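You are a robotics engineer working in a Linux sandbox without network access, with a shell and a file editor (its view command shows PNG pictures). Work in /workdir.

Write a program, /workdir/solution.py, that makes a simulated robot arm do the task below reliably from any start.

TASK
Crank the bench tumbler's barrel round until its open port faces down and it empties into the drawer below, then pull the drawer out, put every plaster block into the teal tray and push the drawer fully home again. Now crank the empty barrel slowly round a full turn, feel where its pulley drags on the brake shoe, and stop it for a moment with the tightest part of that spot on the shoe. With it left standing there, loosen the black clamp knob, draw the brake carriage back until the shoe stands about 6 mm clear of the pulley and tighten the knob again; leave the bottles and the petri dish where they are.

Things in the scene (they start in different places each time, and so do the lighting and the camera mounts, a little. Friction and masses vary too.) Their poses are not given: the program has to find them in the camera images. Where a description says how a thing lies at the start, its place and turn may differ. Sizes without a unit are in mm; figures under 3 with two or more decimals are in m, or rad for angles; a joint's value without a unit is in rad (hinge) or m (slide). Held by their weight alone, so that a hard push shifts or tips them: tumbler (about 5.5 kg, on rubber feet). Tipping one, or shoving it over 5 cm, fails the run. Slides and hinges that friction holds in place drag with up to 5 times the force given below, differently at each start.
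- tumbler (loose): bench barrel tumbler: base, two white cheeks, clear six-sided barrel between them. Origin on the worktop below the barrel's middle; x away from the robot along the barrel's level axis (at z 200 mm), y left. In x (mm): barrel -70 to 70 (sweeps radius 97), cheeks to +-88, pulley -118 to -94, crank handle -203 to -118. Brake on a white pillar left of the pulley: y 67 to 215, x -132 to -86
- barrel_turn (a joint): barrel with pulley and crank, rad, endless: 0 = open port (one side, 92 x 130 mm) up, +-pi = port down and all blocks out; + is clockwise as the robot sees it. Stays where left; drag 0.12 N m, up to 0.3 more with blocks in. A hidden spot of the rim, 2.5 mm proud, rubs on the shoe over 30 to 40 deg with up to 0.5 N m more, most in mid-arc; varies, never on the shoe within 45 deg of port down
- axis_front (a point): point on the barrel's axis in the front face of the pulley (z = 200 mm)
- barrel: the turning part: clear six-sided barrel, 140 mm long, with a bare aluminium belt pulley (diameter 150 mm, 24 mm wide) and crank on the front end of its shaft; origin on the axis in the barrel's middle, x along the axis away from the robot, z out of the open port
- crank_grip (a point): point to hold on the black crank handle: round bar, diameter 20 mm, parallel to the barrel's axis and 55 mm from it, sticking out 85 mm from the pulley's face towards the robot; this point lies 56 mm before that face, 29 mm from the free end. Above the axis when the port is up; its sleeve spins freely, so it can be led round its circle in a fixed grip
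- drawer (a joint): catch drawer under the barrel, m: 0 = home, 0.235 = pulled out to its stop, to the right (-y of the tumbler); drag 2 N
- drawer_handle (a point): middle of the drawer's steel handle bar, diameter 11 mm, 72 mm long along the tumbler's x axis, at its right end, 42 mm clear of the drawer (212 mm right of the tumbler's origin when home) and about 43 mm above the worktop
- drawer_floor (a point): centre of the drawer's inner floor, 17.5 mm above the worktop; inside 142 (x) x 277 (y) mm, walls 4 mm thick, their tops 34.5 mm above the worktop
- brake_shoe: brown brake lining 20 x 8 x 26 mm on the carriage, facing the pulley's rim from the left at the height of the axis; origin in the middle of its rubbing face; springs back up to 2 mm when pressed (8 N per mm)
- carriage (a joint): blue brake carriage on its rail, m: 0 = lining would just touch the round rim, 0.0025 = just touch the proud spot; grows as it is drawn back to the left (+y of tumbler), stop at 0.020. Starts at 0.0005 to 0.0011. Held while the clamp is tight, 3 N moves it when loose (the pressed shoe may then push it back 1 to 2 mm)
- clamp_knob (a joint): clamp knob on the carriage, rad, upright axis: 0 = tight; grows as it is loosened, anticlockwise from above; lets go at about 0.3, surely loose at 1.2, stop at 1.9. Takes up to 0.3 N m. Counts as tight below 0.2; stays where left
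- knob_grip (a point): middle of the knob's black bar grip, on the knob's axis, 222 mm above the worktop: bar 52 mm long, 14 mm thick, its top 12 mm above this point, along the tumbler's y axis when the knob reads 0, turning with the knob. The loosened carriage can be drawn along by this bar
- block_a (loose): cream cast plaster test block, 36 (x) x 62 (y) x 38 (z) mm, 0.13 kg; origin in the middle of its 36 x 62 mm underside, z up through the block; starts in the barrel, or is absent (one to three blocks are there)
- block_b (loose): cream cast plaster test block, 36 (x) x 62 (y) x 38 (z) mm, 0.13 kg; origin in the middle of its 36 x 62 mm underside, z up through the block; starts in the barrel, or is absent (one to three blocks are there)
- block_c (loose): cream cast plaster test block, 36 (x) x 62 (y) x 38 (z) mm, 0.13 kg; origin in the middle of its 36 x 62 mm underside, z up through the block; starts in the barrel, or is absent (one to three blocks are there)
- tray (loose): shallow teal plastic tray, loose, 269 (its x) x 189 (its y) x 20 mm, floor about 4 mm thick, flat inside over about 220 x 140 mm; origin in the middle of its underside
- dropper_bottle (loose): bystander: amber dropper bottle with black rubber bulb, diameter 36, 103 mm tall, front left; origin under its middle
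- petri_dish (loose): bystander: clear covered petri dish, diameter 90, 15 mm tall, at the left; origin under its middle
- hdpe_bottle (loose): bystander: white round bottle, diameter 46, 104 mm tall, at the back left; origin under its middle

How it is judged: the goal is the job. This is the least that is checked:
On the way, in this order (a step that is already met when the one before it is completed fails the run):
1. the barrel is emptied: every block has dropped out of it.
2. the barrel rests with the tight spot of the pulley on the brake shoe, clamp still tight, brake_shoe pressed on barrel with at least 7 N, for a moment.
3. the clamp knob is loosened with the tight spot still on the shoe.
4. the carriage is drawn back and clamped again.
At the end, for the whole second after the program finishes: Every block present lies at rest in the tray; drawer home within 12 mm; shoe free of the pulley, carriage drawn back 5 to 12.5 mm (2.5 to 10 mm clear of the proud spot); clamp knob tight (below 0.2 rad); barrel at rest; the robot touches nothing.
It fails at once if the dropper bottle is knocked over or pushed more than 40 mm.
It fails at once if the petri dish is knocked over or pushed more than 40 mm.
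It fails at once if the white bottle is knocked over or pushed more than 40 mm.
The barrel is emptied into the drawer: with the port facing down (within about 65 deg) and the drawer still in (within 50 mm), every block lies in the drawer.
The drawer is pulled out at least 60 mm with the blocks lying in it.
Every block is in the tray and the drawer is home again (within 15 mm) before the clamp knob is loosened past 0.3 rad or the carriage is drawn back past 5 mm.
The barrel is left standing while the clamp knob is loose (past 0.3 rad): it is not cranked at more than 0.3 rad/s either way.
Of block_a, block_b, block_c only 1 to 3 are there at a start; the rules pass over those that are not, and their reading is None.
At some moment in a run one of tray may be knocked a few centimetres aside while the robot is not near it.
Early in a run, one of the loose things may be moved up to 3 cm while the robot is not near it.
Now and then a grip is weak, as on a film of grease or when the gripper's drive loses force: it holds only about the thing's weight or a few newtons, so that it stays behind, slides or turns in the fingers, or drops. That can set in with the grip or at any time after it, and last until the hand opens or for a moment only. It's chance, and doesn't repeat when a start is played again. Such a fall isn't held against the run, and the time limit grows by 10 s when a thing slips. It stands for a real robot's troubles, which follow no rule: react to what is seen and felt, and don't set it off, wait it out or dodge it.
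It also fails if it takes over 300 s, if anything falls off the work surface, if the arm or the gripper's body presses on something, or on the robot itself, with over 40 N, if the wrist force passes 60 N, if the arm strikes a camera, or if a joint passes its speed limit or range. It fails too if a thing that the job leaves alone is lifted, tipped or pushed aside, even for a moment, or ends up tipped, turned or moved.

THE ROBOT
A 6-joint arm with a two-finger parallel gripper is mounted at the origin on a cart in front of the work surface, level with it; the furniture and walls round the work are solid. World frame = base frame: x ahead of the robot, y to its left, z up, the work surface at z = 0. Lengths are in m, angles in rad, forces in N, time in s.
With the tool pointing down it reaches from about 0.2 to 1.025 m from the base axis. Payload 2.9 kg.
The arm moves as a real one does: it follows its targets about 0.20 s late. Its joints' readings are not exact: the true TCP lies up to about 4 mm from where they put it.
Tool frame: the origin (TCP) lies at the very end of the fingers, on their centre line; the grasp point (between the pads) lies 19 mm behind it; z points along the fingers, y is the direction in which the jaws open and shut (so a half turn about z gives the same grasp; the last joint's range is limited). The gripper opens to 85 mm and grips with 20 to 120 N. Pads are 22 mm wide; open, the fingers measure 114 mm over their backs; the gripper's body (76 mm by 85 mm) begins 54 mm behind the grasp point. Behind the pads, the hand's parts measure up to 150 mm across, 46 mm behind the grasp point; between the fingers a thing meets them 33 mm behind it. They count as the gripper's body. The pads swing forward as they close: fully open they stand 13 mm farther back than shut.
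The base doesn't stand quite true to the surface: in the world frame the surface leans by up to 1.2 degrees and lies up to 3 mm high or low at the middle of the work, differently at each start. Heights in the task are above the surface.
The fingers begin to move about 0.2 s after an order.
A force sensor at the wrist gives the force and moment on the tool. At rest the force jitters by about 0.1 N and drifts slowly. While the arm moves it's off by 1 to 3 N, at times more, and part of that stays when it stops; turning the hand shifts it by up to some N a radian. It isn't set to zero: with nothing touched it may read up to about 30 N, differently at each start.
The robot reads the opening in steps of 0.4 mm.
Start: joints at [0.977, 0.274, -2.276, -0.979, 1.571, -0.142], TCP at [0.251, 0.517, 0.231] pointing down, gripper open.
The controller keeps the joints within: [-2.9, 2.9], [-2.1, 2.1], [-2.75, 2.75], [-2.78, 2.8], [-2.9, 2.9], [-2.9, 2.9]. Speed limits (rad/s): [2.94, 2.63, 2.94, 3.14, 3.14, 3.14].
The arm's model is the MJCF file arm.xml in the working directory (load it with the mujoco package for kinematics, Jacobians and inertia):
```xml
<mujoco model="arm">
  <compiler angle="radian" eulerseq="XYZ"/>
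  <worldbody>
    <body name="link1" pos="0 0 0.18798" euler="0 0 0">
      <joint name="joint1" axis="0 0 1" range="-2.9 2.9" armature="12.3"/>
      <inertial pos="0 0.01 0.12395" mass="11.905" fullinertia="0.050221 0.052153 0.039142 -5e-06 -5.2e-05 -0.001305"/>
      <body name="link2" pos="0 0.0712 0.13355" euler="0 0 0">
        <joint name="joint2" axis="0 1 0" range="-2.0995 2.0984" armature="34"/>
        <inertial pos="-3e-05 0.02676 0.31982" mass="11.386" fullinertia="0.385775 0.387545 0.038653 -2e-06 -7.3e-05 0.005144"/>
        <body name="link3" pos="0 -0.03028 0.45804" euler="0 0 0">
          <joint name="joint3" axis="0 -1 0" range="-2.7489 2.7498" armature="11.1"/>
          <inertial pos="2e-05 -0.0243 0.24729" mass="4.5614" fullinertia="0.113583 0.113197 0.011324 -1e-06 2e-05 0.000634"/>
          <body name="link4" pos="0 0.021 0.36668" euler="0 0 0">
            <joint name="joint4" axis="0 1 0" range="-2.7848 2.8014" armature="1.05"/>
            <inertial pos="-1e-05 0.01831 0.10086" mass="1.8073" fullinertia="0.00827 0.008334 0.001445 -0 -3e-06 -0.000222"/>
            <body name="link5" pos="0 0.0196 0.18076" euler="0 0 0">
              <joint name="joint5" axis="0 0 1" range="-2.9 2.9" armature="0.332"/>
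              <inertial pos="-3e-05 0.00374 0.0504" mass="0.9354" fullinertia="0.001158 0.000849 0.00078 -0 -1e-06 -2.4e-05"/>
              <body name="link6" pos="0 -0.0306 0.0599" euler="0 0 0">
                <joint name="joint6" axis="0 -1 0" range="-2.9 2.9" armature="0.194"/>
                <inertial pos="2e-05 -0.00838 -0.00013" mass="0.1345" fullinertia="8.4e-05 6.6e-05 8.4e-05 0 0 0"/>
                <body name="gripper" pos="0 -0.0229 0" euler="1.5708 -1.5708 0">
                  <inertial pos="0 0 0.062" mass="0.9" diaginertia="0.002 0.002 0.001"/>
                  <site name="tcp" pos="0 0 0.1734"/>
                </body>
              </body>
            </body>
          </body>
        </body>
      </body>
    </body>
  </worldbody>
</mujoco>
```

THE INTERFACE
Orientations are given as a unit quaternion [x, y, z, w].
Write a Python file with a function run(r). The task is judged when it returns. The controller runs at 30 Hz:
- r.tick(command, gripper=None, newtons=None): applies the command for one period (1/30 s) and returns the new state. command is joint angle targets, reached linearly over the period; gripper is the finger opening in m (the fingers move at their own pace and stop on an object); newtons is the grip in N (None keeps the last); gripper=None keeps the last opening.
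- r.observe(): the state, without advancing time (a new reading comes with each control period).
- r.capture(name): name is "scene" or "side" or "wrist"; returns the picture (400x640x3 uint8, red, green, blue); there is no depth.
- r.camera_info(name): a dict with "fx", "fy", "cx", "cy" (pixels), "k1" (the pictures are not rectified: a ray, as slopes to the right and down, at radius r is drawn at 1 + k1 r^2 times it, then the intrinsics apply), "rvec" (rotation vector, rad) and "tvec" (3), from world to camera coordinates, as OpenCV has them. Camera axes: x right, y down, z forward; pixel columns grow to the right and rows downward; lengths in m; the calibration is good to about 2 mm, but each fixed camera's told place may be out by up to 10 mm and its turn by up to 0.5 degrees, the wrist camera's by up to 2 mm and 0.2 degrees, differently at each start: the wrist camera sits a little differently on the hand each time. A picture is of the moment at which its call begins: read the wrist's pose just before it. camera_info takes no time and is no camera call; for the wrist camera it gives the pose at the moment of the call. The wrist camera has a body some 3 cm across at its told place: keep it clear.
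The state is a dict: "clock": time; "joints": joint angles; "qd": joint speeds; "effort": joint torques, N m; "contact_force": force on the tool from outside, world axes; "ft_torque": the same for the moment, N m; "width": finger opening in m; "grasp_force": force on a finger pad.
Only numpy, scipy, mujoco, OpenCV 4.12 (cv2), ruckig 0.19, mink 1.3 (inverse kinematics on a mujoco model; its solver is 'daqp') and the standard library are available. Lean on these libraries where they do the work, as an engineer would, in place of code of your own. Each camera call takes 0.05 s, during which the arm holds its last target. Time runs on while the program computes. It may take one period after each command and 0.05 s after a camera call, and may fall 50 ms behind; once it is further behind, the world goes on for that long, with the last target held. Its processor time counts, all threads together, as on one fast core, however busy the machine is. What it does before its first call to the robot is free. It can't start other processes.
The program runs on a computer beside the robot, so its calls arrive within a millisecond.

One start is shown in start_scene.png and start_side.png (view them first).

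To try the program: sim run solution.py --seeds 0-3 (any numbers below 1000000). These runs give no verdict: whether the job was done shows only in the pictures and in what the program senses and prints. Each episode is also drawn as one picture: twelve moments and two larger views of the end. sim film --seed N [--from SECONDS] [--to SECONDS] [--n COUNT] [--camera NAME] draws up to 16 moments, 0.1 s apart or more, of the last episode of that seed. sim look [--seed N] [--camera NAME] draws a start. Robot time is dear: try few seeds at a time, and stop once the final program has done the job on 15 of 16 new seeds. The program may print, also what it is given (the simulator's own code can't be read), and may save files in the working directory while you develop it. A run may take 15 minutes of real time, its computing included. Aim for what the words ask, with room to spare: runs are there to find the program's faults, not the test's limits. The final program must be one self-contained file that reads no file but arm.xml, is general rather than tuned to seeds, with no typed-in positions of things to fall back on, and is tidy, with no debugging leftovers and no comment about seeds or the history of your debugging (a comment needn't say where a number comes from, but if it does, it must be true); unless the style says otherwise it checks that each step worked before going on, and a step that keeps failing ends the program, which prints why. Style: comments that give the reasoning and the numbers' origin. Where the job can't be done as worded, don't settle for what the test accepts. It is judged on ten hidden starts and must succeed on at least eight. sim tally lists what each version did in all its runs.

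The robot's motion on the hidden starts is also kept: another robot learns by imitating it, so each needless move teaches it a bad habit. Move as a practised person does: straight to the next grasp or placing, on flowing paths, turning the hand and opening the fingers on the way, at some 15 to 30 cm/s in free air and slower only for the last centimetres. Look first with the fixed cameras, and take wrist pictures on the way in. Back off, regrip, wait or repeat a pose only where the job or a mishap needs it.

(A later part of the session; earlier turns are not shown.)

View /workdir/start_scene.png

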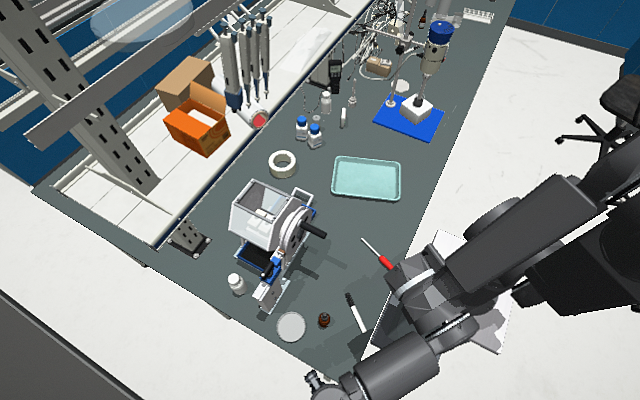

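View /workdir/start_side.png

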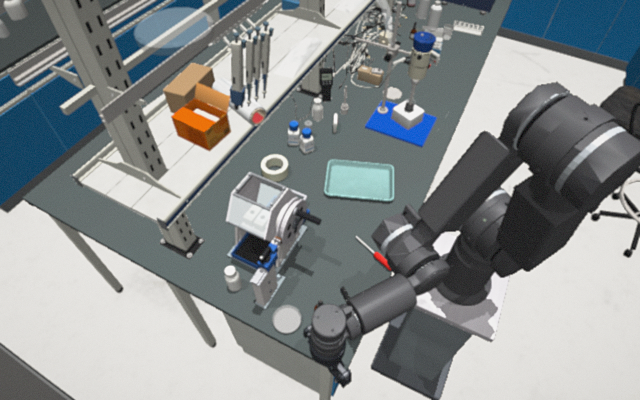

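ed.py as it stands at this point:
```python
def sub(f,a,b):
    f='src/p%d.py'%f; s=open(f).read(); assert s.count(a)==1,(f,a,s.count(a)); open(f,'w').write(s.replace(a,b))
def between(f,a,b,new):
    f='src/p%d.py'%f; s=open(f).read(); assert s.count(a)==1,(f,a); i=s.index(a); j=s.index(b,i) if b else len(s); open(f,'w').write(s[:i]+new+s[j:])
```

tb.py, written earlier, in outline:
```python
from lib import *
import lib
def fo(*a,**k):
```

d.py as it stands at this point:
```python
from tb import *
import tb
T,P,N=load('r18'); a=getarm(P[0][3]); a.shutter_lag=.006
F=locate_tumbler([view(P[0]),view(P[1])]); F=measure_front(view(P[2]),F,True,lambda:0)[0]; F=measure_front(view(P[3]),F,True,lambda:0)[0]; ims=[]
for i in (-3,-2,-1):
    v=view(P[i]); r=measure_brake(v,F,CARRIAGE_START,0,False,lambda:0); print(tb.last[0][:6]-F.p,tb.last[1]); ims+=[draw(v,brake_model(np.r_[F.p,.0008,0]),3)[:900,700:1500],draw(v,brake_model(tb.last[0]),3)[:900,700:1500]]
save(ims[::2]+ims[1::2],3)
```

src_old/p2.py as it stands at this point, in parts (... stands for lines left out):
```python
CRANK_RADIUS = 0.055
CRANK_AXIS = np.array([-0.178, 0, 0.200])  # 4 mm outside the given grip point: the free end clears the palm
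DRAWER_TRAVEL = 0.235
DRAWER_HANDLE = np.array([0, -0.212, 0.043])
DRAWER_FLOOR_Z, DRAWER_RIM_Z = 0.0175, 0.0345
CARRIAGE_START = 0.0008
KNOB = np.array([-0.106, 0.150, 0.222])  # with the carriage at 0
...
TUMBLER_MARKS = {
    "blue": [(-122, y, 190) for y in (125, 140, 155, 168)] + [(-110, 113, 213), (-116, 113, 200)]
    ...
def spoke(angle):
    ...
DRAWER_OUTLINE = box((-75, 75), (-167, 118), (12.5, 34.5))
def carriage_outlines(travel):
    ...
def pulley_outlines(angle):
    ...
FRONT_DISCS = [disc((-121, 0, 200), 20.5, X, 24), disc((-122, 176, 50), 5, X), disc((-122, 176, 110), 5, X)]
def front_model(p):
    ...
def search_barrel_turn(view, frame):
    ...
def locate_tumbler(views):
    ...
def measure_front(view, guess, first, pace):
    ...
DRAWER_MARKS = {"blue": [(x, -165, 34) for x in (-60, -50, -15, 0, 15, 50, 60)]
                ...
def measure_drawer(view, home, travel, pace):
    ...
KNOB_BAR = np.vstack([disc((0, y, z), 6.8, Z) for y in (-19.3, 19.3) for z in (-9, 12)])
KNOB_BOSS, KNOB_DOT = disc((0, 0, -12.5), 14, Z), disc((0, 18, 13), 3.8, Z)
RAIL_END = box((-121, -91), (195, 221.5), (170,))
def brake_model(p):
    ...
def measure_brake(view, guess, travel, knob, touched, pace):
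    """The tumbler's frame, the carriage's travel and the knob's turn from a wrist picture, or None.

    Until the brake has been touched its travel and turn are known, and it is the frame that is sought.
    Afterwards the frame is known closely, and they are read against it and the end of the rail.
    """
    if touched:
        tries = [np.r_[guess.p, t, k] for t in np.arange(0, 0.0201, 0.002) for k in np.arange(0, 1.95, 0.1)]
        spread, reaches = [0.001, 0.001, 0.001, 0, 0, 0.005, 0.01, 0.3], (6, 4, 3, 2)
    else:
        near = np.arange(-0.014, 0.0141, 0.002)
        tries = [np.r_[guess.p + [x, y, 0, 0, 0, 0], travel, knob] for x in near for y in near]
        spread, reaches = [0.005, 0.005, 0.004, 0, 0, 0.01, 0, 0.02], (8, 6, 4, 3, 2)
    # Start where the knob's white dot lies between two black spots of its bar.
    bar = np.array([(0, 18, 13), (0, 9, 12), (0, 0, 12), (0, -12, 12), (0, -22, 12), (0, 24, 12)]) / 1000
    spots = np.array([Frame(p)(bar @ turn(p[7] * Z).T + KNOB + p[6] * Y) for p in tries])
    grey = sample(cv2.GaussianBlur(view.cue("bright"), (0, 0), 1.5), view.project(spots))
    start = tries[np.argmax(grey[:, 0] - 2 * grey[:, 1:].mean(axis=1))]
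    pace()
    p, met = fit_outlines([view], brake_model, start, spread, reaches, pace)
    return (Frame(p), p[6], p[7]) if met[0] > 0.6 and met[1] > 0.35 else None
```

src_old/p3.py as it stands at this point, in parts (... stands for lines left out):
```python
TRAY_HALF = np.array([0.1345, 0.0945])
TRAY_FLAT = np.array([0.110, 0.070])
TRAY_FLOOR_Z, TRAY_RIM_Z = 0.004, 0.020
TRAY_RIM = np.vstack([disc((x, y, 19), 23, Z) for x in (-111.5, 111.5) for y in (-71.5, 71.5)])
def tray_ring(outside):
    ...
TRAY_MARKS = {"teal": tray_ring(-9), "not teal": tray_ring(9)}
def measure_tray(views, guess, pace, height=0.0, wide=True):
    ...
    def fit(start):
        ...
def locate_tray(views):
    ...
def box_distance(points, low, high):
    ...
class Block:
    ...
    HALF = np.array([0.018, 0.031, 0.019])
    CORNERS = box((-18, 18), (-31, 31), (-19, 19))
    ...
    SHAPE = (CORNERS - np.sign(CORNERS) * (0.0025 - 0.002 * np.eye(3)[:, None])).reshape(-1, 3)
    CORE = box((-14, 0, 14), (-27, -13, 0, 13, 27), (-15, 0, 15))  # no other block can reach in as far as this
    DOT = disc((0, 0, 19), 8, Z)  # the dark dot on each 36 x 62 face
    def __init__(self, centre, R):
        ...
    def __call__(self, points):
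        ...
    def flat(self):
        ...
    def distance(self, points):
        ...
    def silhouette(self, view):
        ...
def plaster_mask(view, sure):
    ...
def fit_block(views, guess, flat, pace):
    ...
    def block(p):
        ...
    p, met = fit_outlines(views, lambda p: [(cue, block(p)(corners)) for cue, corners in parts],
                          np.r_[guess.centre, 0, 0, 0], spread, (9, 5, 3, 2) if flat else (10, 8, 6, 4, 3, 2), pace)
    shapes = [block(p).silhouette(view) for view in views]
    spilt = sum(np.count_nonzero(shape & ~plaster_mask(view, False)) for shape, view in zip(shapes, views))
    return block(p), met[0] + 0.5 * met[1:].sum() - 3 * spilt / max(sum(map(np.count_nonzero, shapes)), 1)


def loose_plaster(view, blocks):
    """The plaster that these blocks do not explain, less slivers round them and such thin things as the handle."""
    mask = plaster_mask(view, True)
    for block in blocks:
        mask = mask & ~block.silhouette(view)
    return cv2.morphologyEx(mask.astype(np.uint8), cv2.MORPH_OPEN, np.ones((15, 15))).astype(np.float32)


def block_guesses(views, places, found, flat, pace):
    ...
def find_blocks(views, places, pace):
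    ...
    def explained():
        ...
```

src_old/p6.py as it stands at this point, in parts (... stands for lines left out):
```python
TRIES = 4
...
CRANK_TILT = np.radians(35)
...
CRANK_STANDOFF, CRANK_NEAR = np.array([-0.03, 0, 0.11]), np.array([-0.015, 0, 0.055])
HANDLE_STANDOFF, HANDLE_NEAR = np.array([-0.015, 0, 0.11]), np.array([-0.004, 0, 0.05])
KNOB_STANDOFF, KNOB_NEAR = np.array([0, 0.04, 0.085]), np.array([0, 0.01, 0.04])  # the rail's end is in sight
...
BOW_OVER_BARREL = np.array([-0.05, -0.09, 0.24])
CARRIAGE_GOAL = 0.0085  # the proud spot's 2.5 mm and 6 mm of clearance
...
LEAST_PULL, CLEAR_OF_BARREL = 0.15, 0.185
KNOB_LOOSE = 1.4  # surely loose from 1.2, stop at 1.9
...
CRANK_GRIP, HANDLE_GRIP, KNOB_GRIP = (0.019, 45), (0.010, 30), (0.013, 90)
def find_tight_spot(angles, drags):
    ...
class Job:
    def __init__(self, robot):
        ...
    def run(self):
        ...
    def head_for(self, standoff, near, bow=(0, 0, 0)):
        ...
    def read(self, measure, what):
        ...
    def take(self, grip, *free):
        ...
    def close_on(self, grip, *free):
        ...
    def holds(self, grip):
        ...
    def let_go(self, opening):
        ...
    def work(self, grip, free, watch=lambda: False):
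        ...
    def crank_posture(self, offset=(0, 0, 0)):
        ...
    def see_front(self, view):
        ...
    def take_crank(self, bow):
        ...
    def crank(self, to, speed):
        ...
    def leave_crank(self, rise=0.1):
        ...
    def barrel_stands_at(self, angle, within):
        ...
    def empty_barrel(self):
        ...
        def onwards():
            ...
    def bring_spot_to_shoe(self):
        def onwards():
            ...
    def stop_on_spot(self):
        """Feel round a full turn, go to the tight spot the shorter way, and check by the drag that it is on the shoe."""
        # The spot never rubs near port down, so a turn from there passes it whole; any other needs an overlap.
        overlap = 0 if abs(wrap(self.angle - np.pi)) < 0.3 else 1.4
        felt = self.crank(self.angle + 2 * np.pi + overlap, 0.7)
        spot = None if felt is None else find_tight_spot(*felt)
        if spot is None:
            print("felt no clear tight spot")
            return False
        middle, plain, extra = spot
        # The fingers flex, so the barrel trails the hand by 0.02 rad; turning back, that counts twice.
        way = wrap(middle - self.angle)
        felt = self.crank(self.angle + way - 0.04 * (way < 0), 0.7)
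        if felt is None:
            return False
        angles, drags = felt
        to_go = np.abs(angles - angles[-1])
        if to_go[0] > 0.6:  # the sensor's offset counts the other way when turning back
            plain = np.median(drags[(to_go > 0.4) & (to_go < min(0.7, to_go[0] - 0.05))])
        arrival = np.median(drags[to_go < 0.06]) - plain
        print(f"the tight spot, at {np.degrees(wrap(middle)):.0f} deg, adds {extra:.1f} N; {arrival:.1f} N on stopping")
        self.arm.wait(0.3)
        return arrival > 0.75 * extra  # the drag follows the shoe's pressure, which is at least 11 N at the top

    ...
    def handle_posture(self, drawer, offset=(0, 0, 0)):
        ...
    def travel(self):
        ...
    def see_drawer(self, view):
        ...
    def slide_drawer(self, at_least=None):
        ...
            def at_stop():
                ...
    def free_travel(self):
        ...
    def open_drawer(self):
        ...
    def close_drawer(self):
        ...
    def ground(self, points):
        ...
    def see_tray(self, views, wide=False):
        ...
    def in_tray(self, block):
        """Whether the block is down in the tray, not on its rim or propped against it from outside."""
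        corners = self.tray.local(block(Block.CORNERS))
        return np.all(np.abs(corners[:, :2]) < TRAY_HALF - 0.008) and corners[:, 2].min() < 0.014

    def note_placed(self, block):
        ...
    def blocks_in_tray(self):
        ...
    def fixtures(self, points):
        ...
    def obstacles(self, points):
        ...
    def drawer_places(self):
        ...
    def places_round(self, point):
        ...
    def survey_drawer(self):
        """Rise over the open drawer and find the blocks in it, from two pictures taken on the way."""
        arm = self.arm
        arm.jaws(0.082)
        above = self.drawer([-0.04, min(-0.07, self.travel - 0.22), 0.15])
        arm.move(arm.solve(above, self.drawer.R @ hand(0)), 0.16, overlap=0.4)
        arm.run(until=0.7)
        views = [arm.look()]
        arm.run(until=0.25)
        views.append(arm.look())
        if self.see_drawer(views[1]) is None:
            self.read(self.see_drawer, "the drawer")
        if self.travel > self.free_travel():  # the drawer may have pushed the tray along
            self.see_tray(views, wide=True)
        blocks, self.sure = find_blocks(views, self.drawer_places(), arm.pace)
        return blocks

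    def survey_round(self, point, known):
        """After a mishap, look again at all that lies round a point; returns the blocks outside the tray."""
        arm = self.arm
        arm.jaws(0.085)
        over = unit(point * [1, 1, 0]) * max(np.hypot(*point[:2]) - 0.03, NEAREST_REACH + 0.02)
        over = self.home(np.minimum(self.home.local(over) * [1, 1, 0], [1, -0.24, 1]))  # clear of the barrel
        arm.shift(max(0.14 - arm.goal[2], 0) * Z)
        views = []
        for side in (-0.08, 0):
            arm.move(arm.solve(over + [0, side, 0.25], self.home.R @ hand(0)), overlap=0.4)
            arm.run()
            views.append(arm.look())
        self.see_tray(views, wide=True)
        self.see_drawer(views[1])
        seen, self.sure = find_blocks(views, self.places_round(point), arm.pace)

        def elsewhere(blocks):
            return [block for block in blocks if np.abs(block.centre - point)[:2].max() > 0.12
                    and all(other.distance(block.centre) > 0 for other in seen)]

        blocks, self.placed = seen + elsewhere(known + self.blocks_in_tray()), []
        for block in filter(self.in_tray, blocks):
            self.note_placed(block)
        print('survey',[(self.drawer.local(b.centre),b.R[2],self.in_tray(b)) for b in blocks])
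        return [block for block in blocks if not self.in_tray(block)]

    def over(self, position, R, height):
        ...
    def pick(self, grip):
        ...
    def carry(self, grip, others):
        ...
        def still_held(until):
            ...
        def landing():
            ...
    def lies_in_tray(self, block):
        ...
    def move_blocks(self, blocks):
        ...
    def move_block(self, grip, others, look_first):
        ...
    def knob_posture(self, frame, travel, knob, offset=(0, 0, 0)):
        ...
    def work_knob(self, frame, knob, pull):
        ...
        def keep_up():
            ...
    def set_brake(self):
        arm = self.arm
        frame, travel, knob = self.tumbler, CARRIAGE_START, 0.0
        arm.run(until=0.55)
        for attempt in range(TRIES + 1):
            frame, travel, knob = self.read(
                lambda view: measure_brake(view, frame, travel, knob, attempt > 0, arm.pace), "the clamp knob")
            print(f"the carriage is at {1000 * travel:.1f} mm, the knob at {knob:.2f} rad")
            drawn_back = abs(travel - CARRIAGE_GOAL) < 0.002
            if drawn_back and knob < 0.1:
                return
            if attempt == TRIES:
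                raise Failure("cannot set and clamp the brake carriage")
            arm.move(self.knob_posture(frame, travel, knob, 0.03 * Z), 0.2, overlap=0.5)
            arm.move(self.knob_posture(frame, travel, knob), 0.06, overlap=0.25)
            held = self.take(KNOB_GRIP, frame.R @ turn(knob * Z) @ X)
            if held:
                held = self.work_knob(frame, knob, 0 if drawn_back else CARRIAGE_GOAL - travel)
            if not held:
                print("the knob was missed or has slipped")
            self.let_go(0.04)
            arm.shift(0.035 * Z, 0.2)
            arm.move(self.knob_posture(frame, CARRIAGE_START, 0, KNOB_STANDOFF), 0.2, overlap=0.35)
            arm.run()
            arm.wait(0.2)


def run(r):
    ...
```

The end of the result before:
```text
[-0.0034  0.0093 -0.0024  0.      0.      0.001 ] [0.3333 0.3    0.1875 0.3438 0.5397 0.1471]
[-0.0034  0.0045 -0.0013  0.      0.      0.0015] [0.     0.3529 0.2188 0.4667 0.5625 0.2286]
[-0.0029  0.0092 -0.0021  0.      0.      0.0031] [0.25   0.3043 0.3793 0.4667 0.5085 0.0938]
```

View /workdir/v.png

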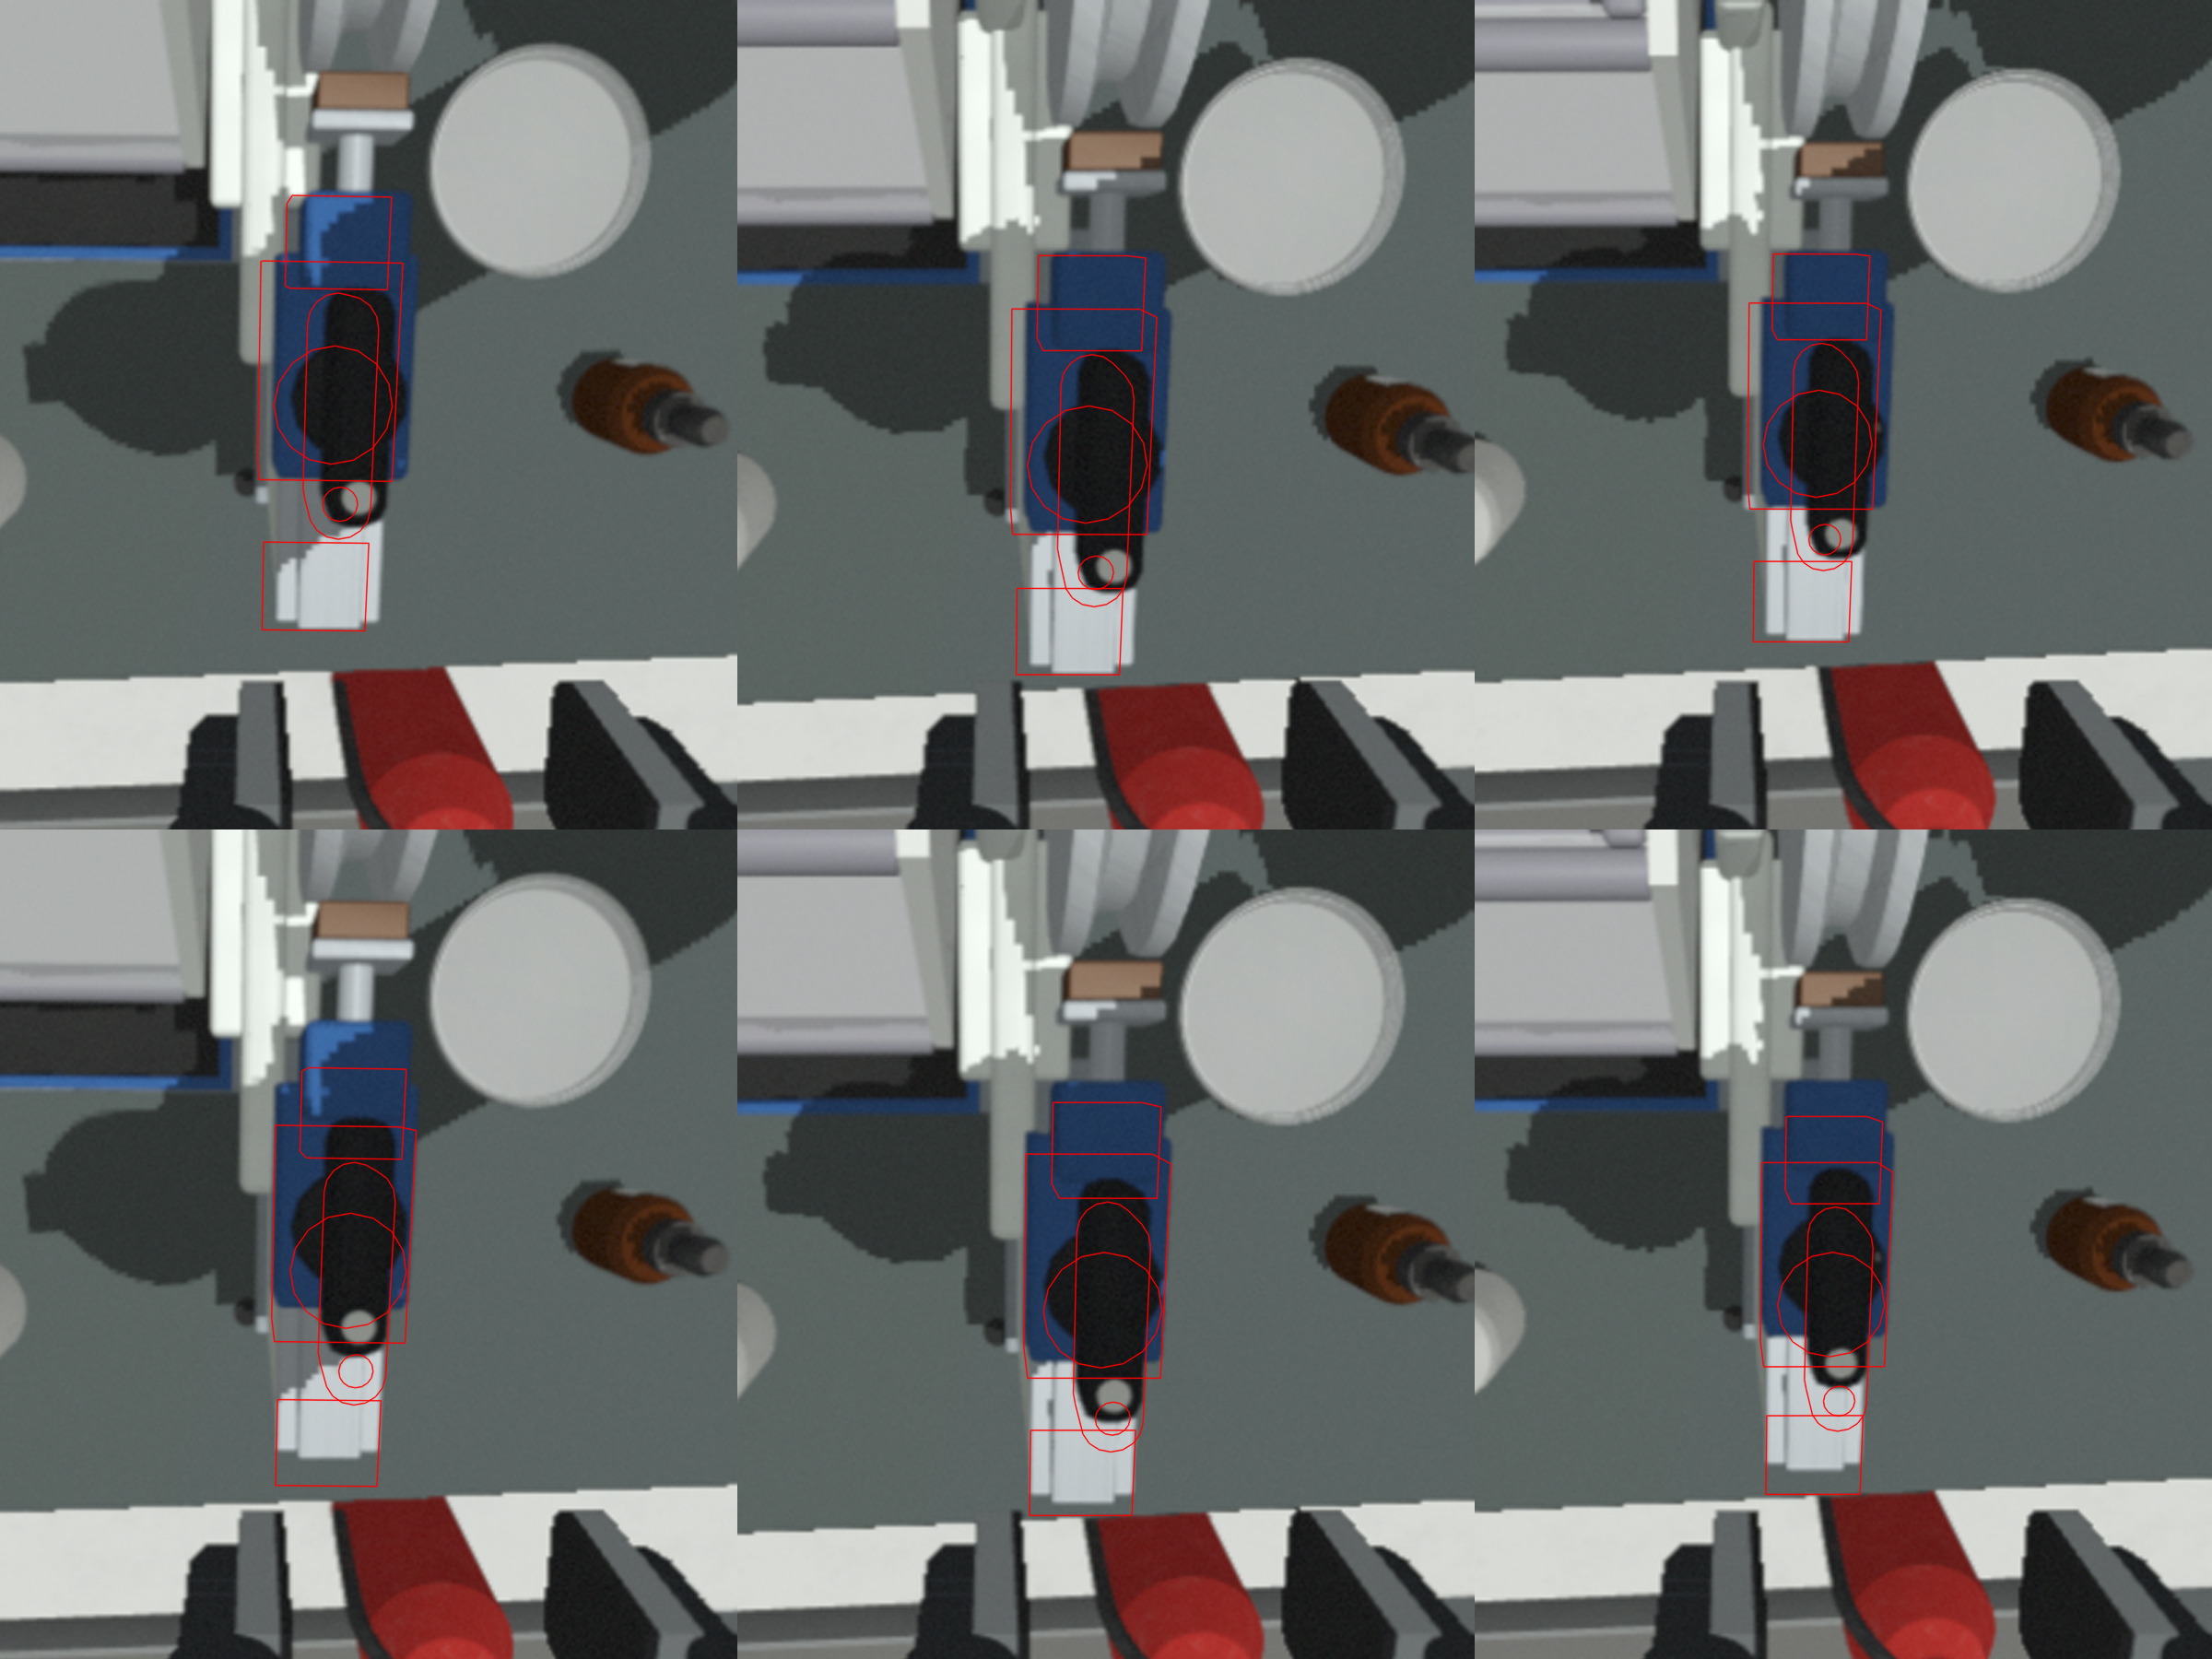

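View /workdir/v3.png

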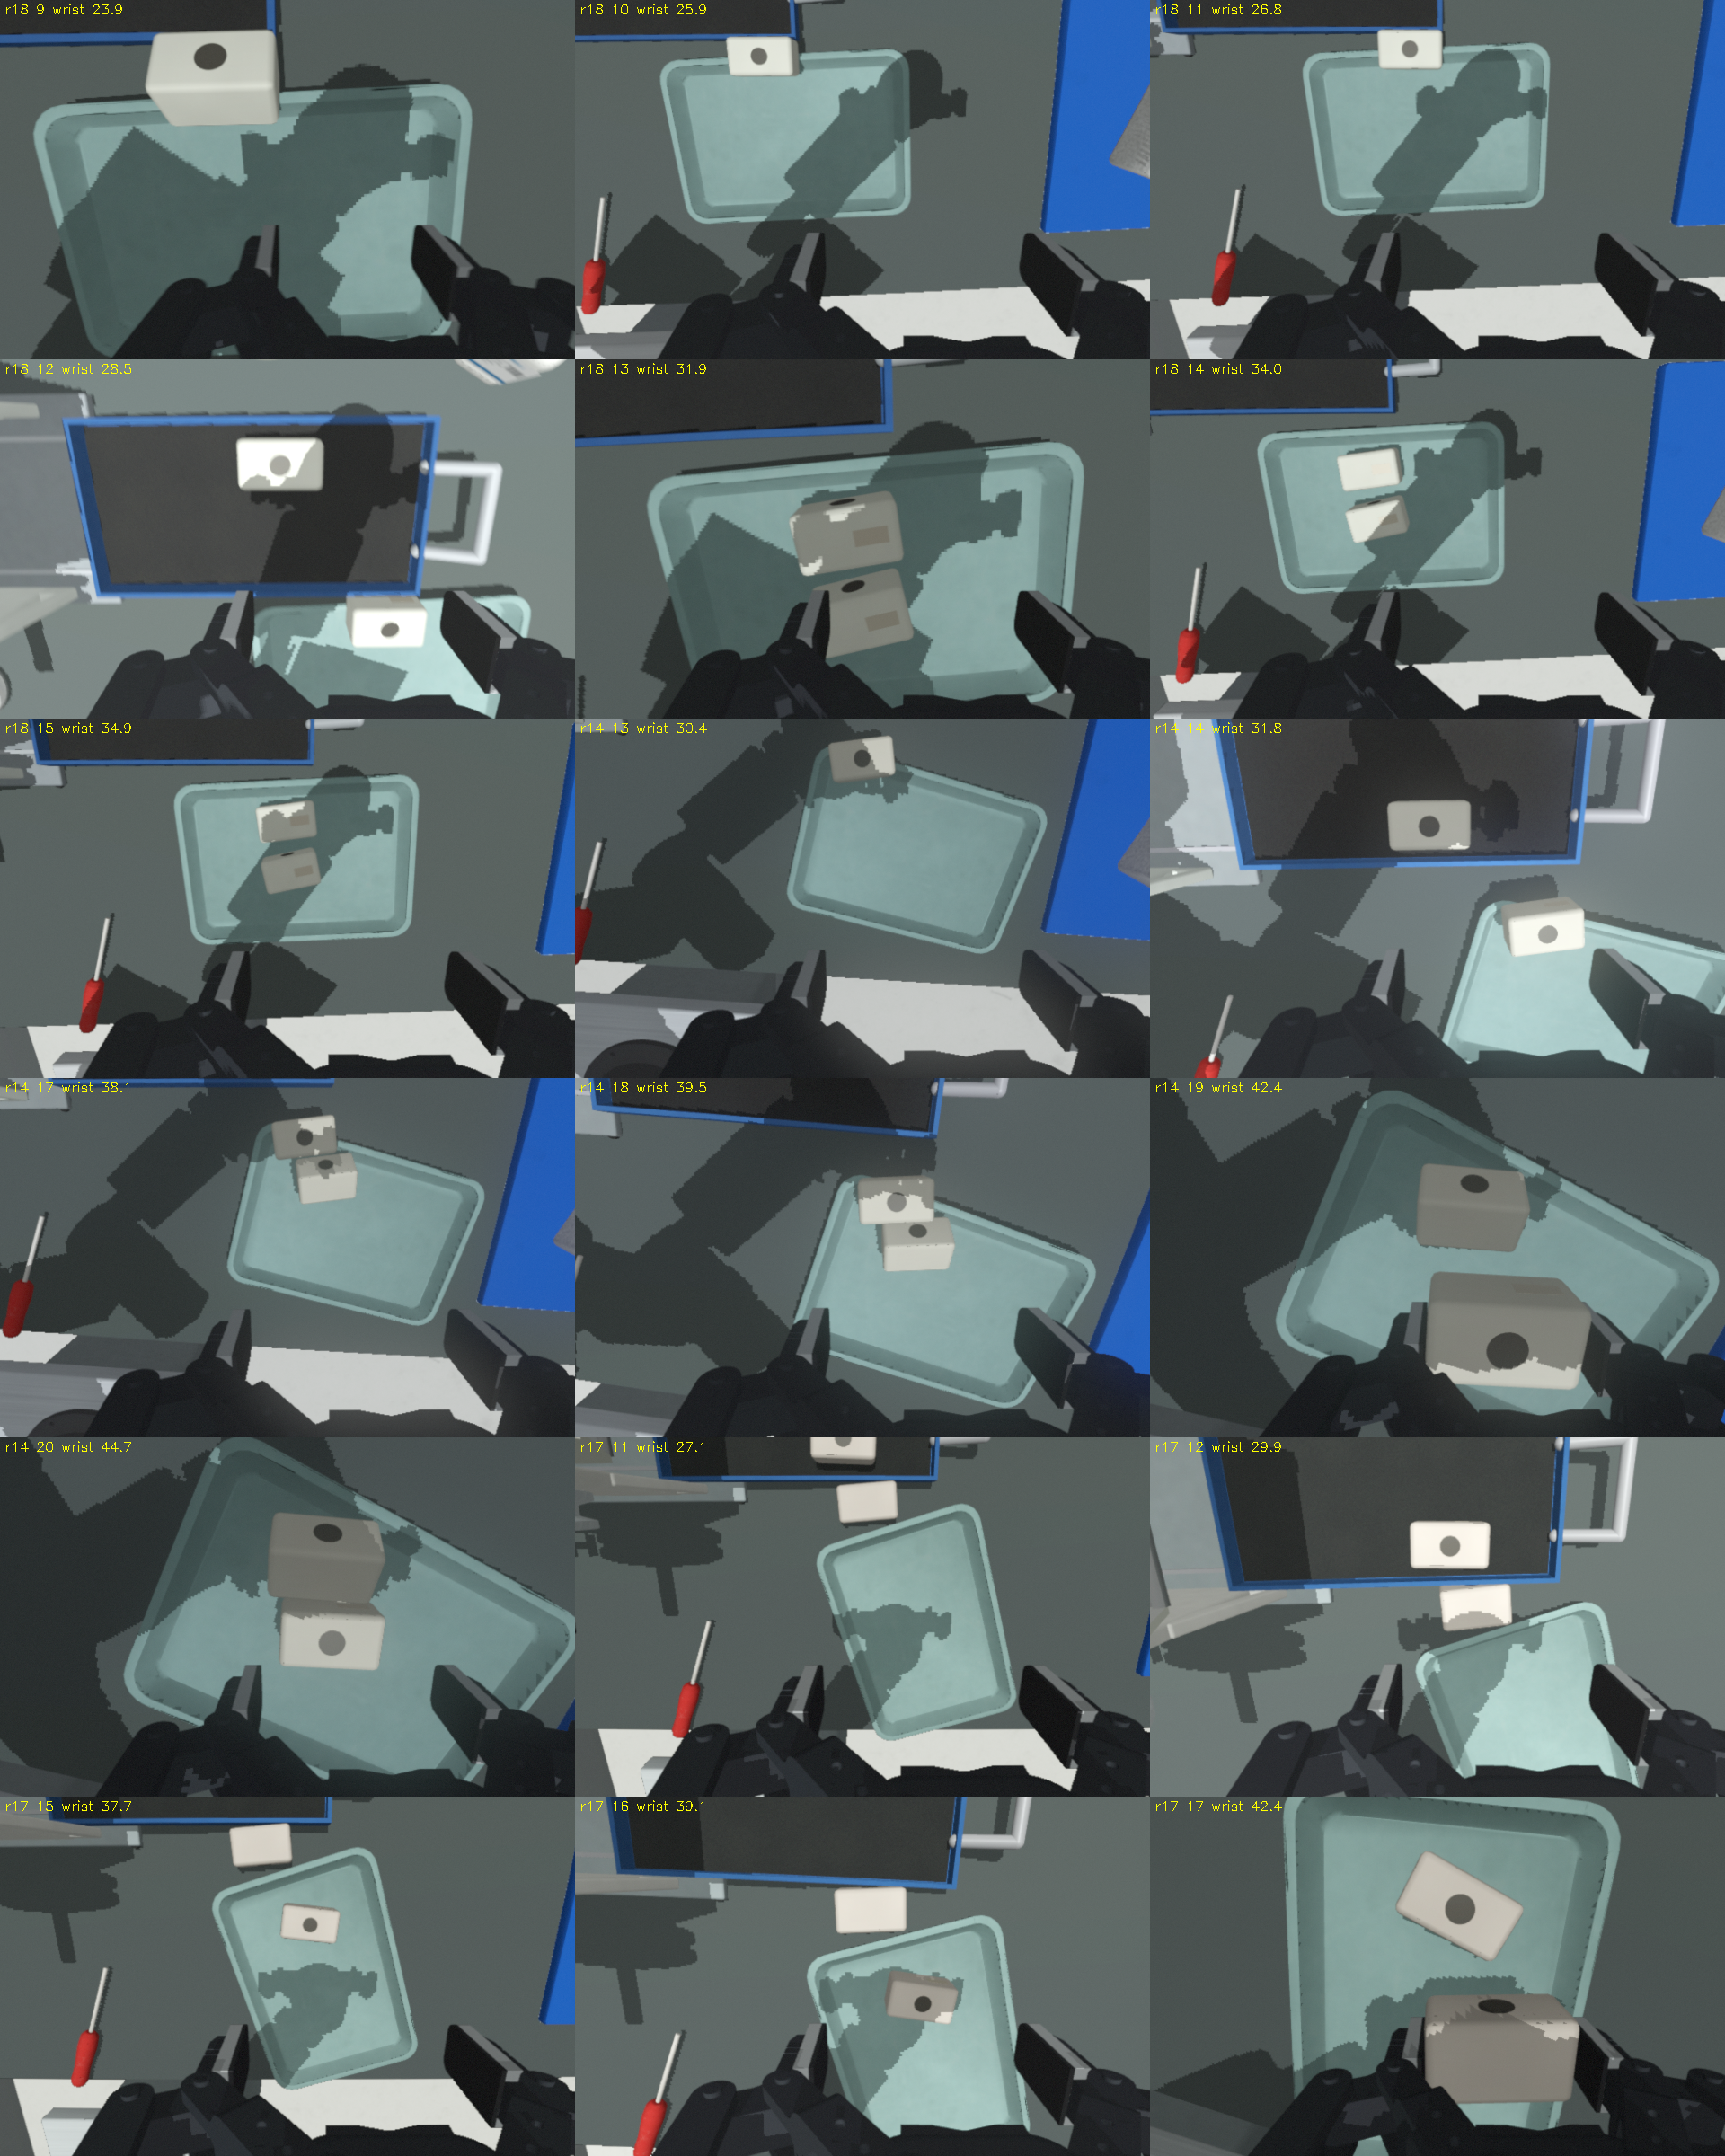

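```bash
cd /workdir && python3 - <<'E'
from ed import *
between(2,"    # Start where the knob's white dot",None,'''    # Start where the knob's white dot is ringed by its black bar; ratios of brightness hold in any shade.
    bar = np.array([(0, 18, 13), (0, 11, 12), (0, 24, 12), (-5.5, 18, 12), (5.5, 18, 12), (0, 0, 12), (0, -21, 12)]) / 1000
    spots = np.array([Frame(p)(bar @ turn(p[7] * Z).T + KNOB + p[6] * Y) for p in tries])
    shade = np.log(sample(cv2.GaussianBlur(view.cue("bright"), (0, 0), 1), view.project(spots)) + 10)
    pace()
    for i in np.argsort(2 * shade[:, 1:].mean(axis=1) - shade[:, 0])[:4]:
        p, met = fit_outlines([view], brake_model, tries[i], spread, reaches, pace)
        if met[0] > 0.6 and met[1] > 0.5:
            return Frame(p), p[6], p[7]
    return None
''')
sub(3,'''def loose_plaster(''','''def fit_fallen_block(views, block, pace):
    """A block as found, or tipped if that fits clearly better: a fallen one may rest on a rim or a wall."""
    fits = [(block, fit_block(views, block, block.flat, pace)[1] + 0.1)]
    for tip in (0 * X, X, -X, Y, -Y):
        fits.append(fit_block(views, Block(block.centre + 0.008 * Z, turn(0.5 * tip) @ block.R), False, pace))
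    return max(fits, key=lambda fit: fit[1])[0]


def loose_plaster(''')
sub(6,'''self.places_round(point), arm.pace)
''','''self.places_round(point), arm.pace)
        seen = [fit_fallen_block(views, block, arm.pace) for block in seen]
''')
sub(6,'max(np.hypot(*point[:2]) - 0.03, NEAREST_REACH + 0.02)','max(np.hypot(*point[:2]), NEAREST_REACH + 0.04)')
sub(6,'''            arm.run()
            views.append(arm.look())
        self.see_tray(views, wide=True)''','''            arm.run()
            arm.wait(0.1)
            views.append(arm.look())
        self.see_tray(views, wide=True)''')
sub(6,'''        """Whether the block is down in the tray, not on its rim or propped against it from outside."""
        corners = self.tray.local(block(Block.CORNERS))
        return np.all(np.abs(corners[:, :2]) < TRAY_HALF - 0.008) and corners[:, 2].min() < 0.014
''','''        """Whether the block lies down in the tray, not on its rim or on another block."""
        corners = self.tray.local(block(Block.CORNERS))
        return np.all(np.abs(corners[:, :2]) < TRAY_HALF - 0.008) and np.sort(corners[:, 2])[3] < TRAY_RIM_Z
''')
sub(6,'0 if drawn_back else CARRIAGE_GOAL - travel','0 if drawn_back and knob < 0.3 else CARRIAGE_GOAL - travel')
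sub(6,'''        spot = None if felt is None else find_tight_spot(*felt)
''','''        if felt is None:
            return False
        spot = find_tight_spot(*felt)
''')
E
cat > d.py <<'E'
from tb import *
import tb
LAG={'r11':.011,'r15':.014,'r8':.004,'r9':.004,'r18':.006}
for n in ('r1','r2','r4','r5','r6','r7','r8','r9','r10','r11','r12','r13','r14','r15','r16','r17','r18'):
    T,P,N=load(n); a=getarm(P[0][3]); a.shutter_lag=LAG.get(n,.001)
    F=locate_tumbler([view(P[0]),view(P[1])]); F=measure_front(view(P[2]),F,True,lambda:0)[0]; F=measure_front(view(P[3]),F,True,lambda:0)[0]; o=[]; r=None
    k=max(i for i in range(len(P)) if P[i][3]['joints'][4]<0)
    for i in range(k+1,len(P)):
        t0=time.process_time(); first=i==k+1
        r2=measure_brake(view(P[i]),*((F,CARRIAGE_START,0) if first else r),not first,lambda:0); r=r2 or r; o.append((r2 and (round(float(r2[1])*1000,1),round(float(r2[2]),2)),tb.last[1].round(1).tolist()[:2],round(time.process_time()-t0,2)))
    print(n,o)
ims=[]
for n,idx,pt in (('r18',(10,11),None),('r18',(14,15),None),('r14',(12,13),None),('r14',(16,17),None),('r17',(10,11),None),('r17',(14,15),None)):
    j,P=setup(n,(5,7,8)) if n!='r14' else setup(n,(5,10,10)); j.tray=Frame(np.r_[j.ground(j.tray.origin),j.home.p[3:5],j.tray.p[5]]); vs=[view(P[i]) for i in idx]; j.see_tray(vs,True)
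    t0=time.process_time(); B,ok=find_blocks(vs,j.places_round(vs[1].hand[0]+.03*X),lambda:0); B=[fit_fallen_block(vs,b,lambda:0) for b in B]
    print(n,ok,round(time.process_time()-t0,2),[(j.tray.local(b.centre),b.R[2].round(2),bool(j.in_tray(b))) for b in B]); ims.append(draw(vs[1],[(0,b(Block.SHAPE)) for b in B],3)[:500,500:1300])
save(ims,3)
E
python3 d.py | grep -v lag
```

View /workdir/v.png

```text
r1 [((0.8, 0.0), [1.0, 0.8], 0.11), ((6.6, -0.01), [1.0, 0.7], 0.1)]
r2 [((0.8, 0.0), [1.0, 1.0], 0.08), ((10.2, -0.01), [1.0, 1.0], 0.07)]
r4 [((0.8, 0.0), [1.0, 0.8], 0.09), ((9.1, -0.02), [1.0, 0.7], 0.08)]
r5 [((0.8, 0.0), [1.0, 1.0], 0.07), ((8.3, -0.01), [1.0, 1.0], 0.07)]
r6 [((0.8, 0.0), [1.0, 1.0], 0.07), ((8.9, -0.02), [1.0, 1.0], 0.07)]
r7 [((0.8, 0.01), [1.0, 0.9], 0.07), ((9.1, -0.01), [1.0, 1.0], 0.07), ((7.9, -0.01), [1.0, 0.9], 0.07), ((7.5, -0.01), [1.0, 0.9], 0.08)]
r8 [((0.8, 0.0), [1.0, 0.9], 0.07), ((7.3, -0.01), [1.0, 0.8], 0.07)]
r9 [((0.8, 0.01), [1.0, 0.9], 0.1), ((7.8, -0.01), [1.0, 0.9], 0.1)]
r10 [((0.8, 0.0), [1.0, 0.8], 0.11), ((9.0, -0.01), [1.0, 0.8], 0.11)]
r11 [((0.8, 0.0), [1.0, 0.9], 0.1), ((10.0, -0.01), [1.0, 0.9], 0.1)]
r12 [((0.8, 0.0), [1.0, 1.0], 0.1), ((9.0, -0.01), [1.0, 1.0], 0.1)]
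r13 [((0.8, 0.0), [1.0, 0.8], 0.09), ((9.5, -0.02), [1.0, 0.8], 0.1)]
r14 [((0.8, 0.01), [1.0, 0.8], 0.07), ((0.7, 0.64), [1.0, 0.7], 0.07), ((8.7, -0.0), [1.0, 0.8], 0.07)]
r15 [((0.8, 0.0), [1.0, 0.9], 0.07), ((7.6, -0.02), [1.0, 0.9], 0.07)]
r16 [((0.8, 0.0), [1.0, 0.8], 0.07), ((7.1, 1.22), [1.0, 0.8], 0.07), ((6.6, -0.01), [1.0, 0.8], 0.07)]
r17 [((0.8, 0.0), [1.0, 1.0], 0.07), ((-0.3, 0.56), [1.0, 0.8], 0.07), ((8.0, -0.02), [1.0, 1.0], 0.06)]
r18 [((0.8, 0.0), [1.0, 0.8], 0.08), ((-0.3, 0.01), [1.0, 0.7], 0.08), ((-0.2, 0.0), [1.0, 0.7], 0.08)]
r18 True 0.27 [(array([ 0.0123, -0.0901,  0.0388]), array([0.02, 0.  , 1.  ]), False)]
r18 False 1.13 [(array([ 0.0112, -0.0508,  0.0222]), array([ 0.09, -0.  ,  1.  ]), True), (array([0.0085, 0.0048, 0.0233]), array([0., 0., 1.]), True)]
r14 True 0.25 [(array([ 0.0835, -0.0851,  0.0408]), array([ 0.01, -0.01,  1.  ]), False)]
r14 True 0.65 [(array([ 0.0841, -0.0865,  0.0408]), array([ 0.1 , -0.03,  0.99]), False), (array([ 0.0495, -0.0515,  0.0307]), array([-0.81,  0.02,  0.59]), False)]
r17 False 1.13 [(array([0.2243, 0.0236, 0.0365]), array([0., 0., 1.]), False), (array([0.1632, 0.0182, 0.0223]), array([0.1 , 0.  , 0.99]), False)]
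r17 True 0.4 [(array([ 0.0718, -0.0061,  0.023 ]), array([0., 0., 1.]), True), (array([0.1645, 0.0182, 0.0189]), array([0., 0., 1.]), False)]
```

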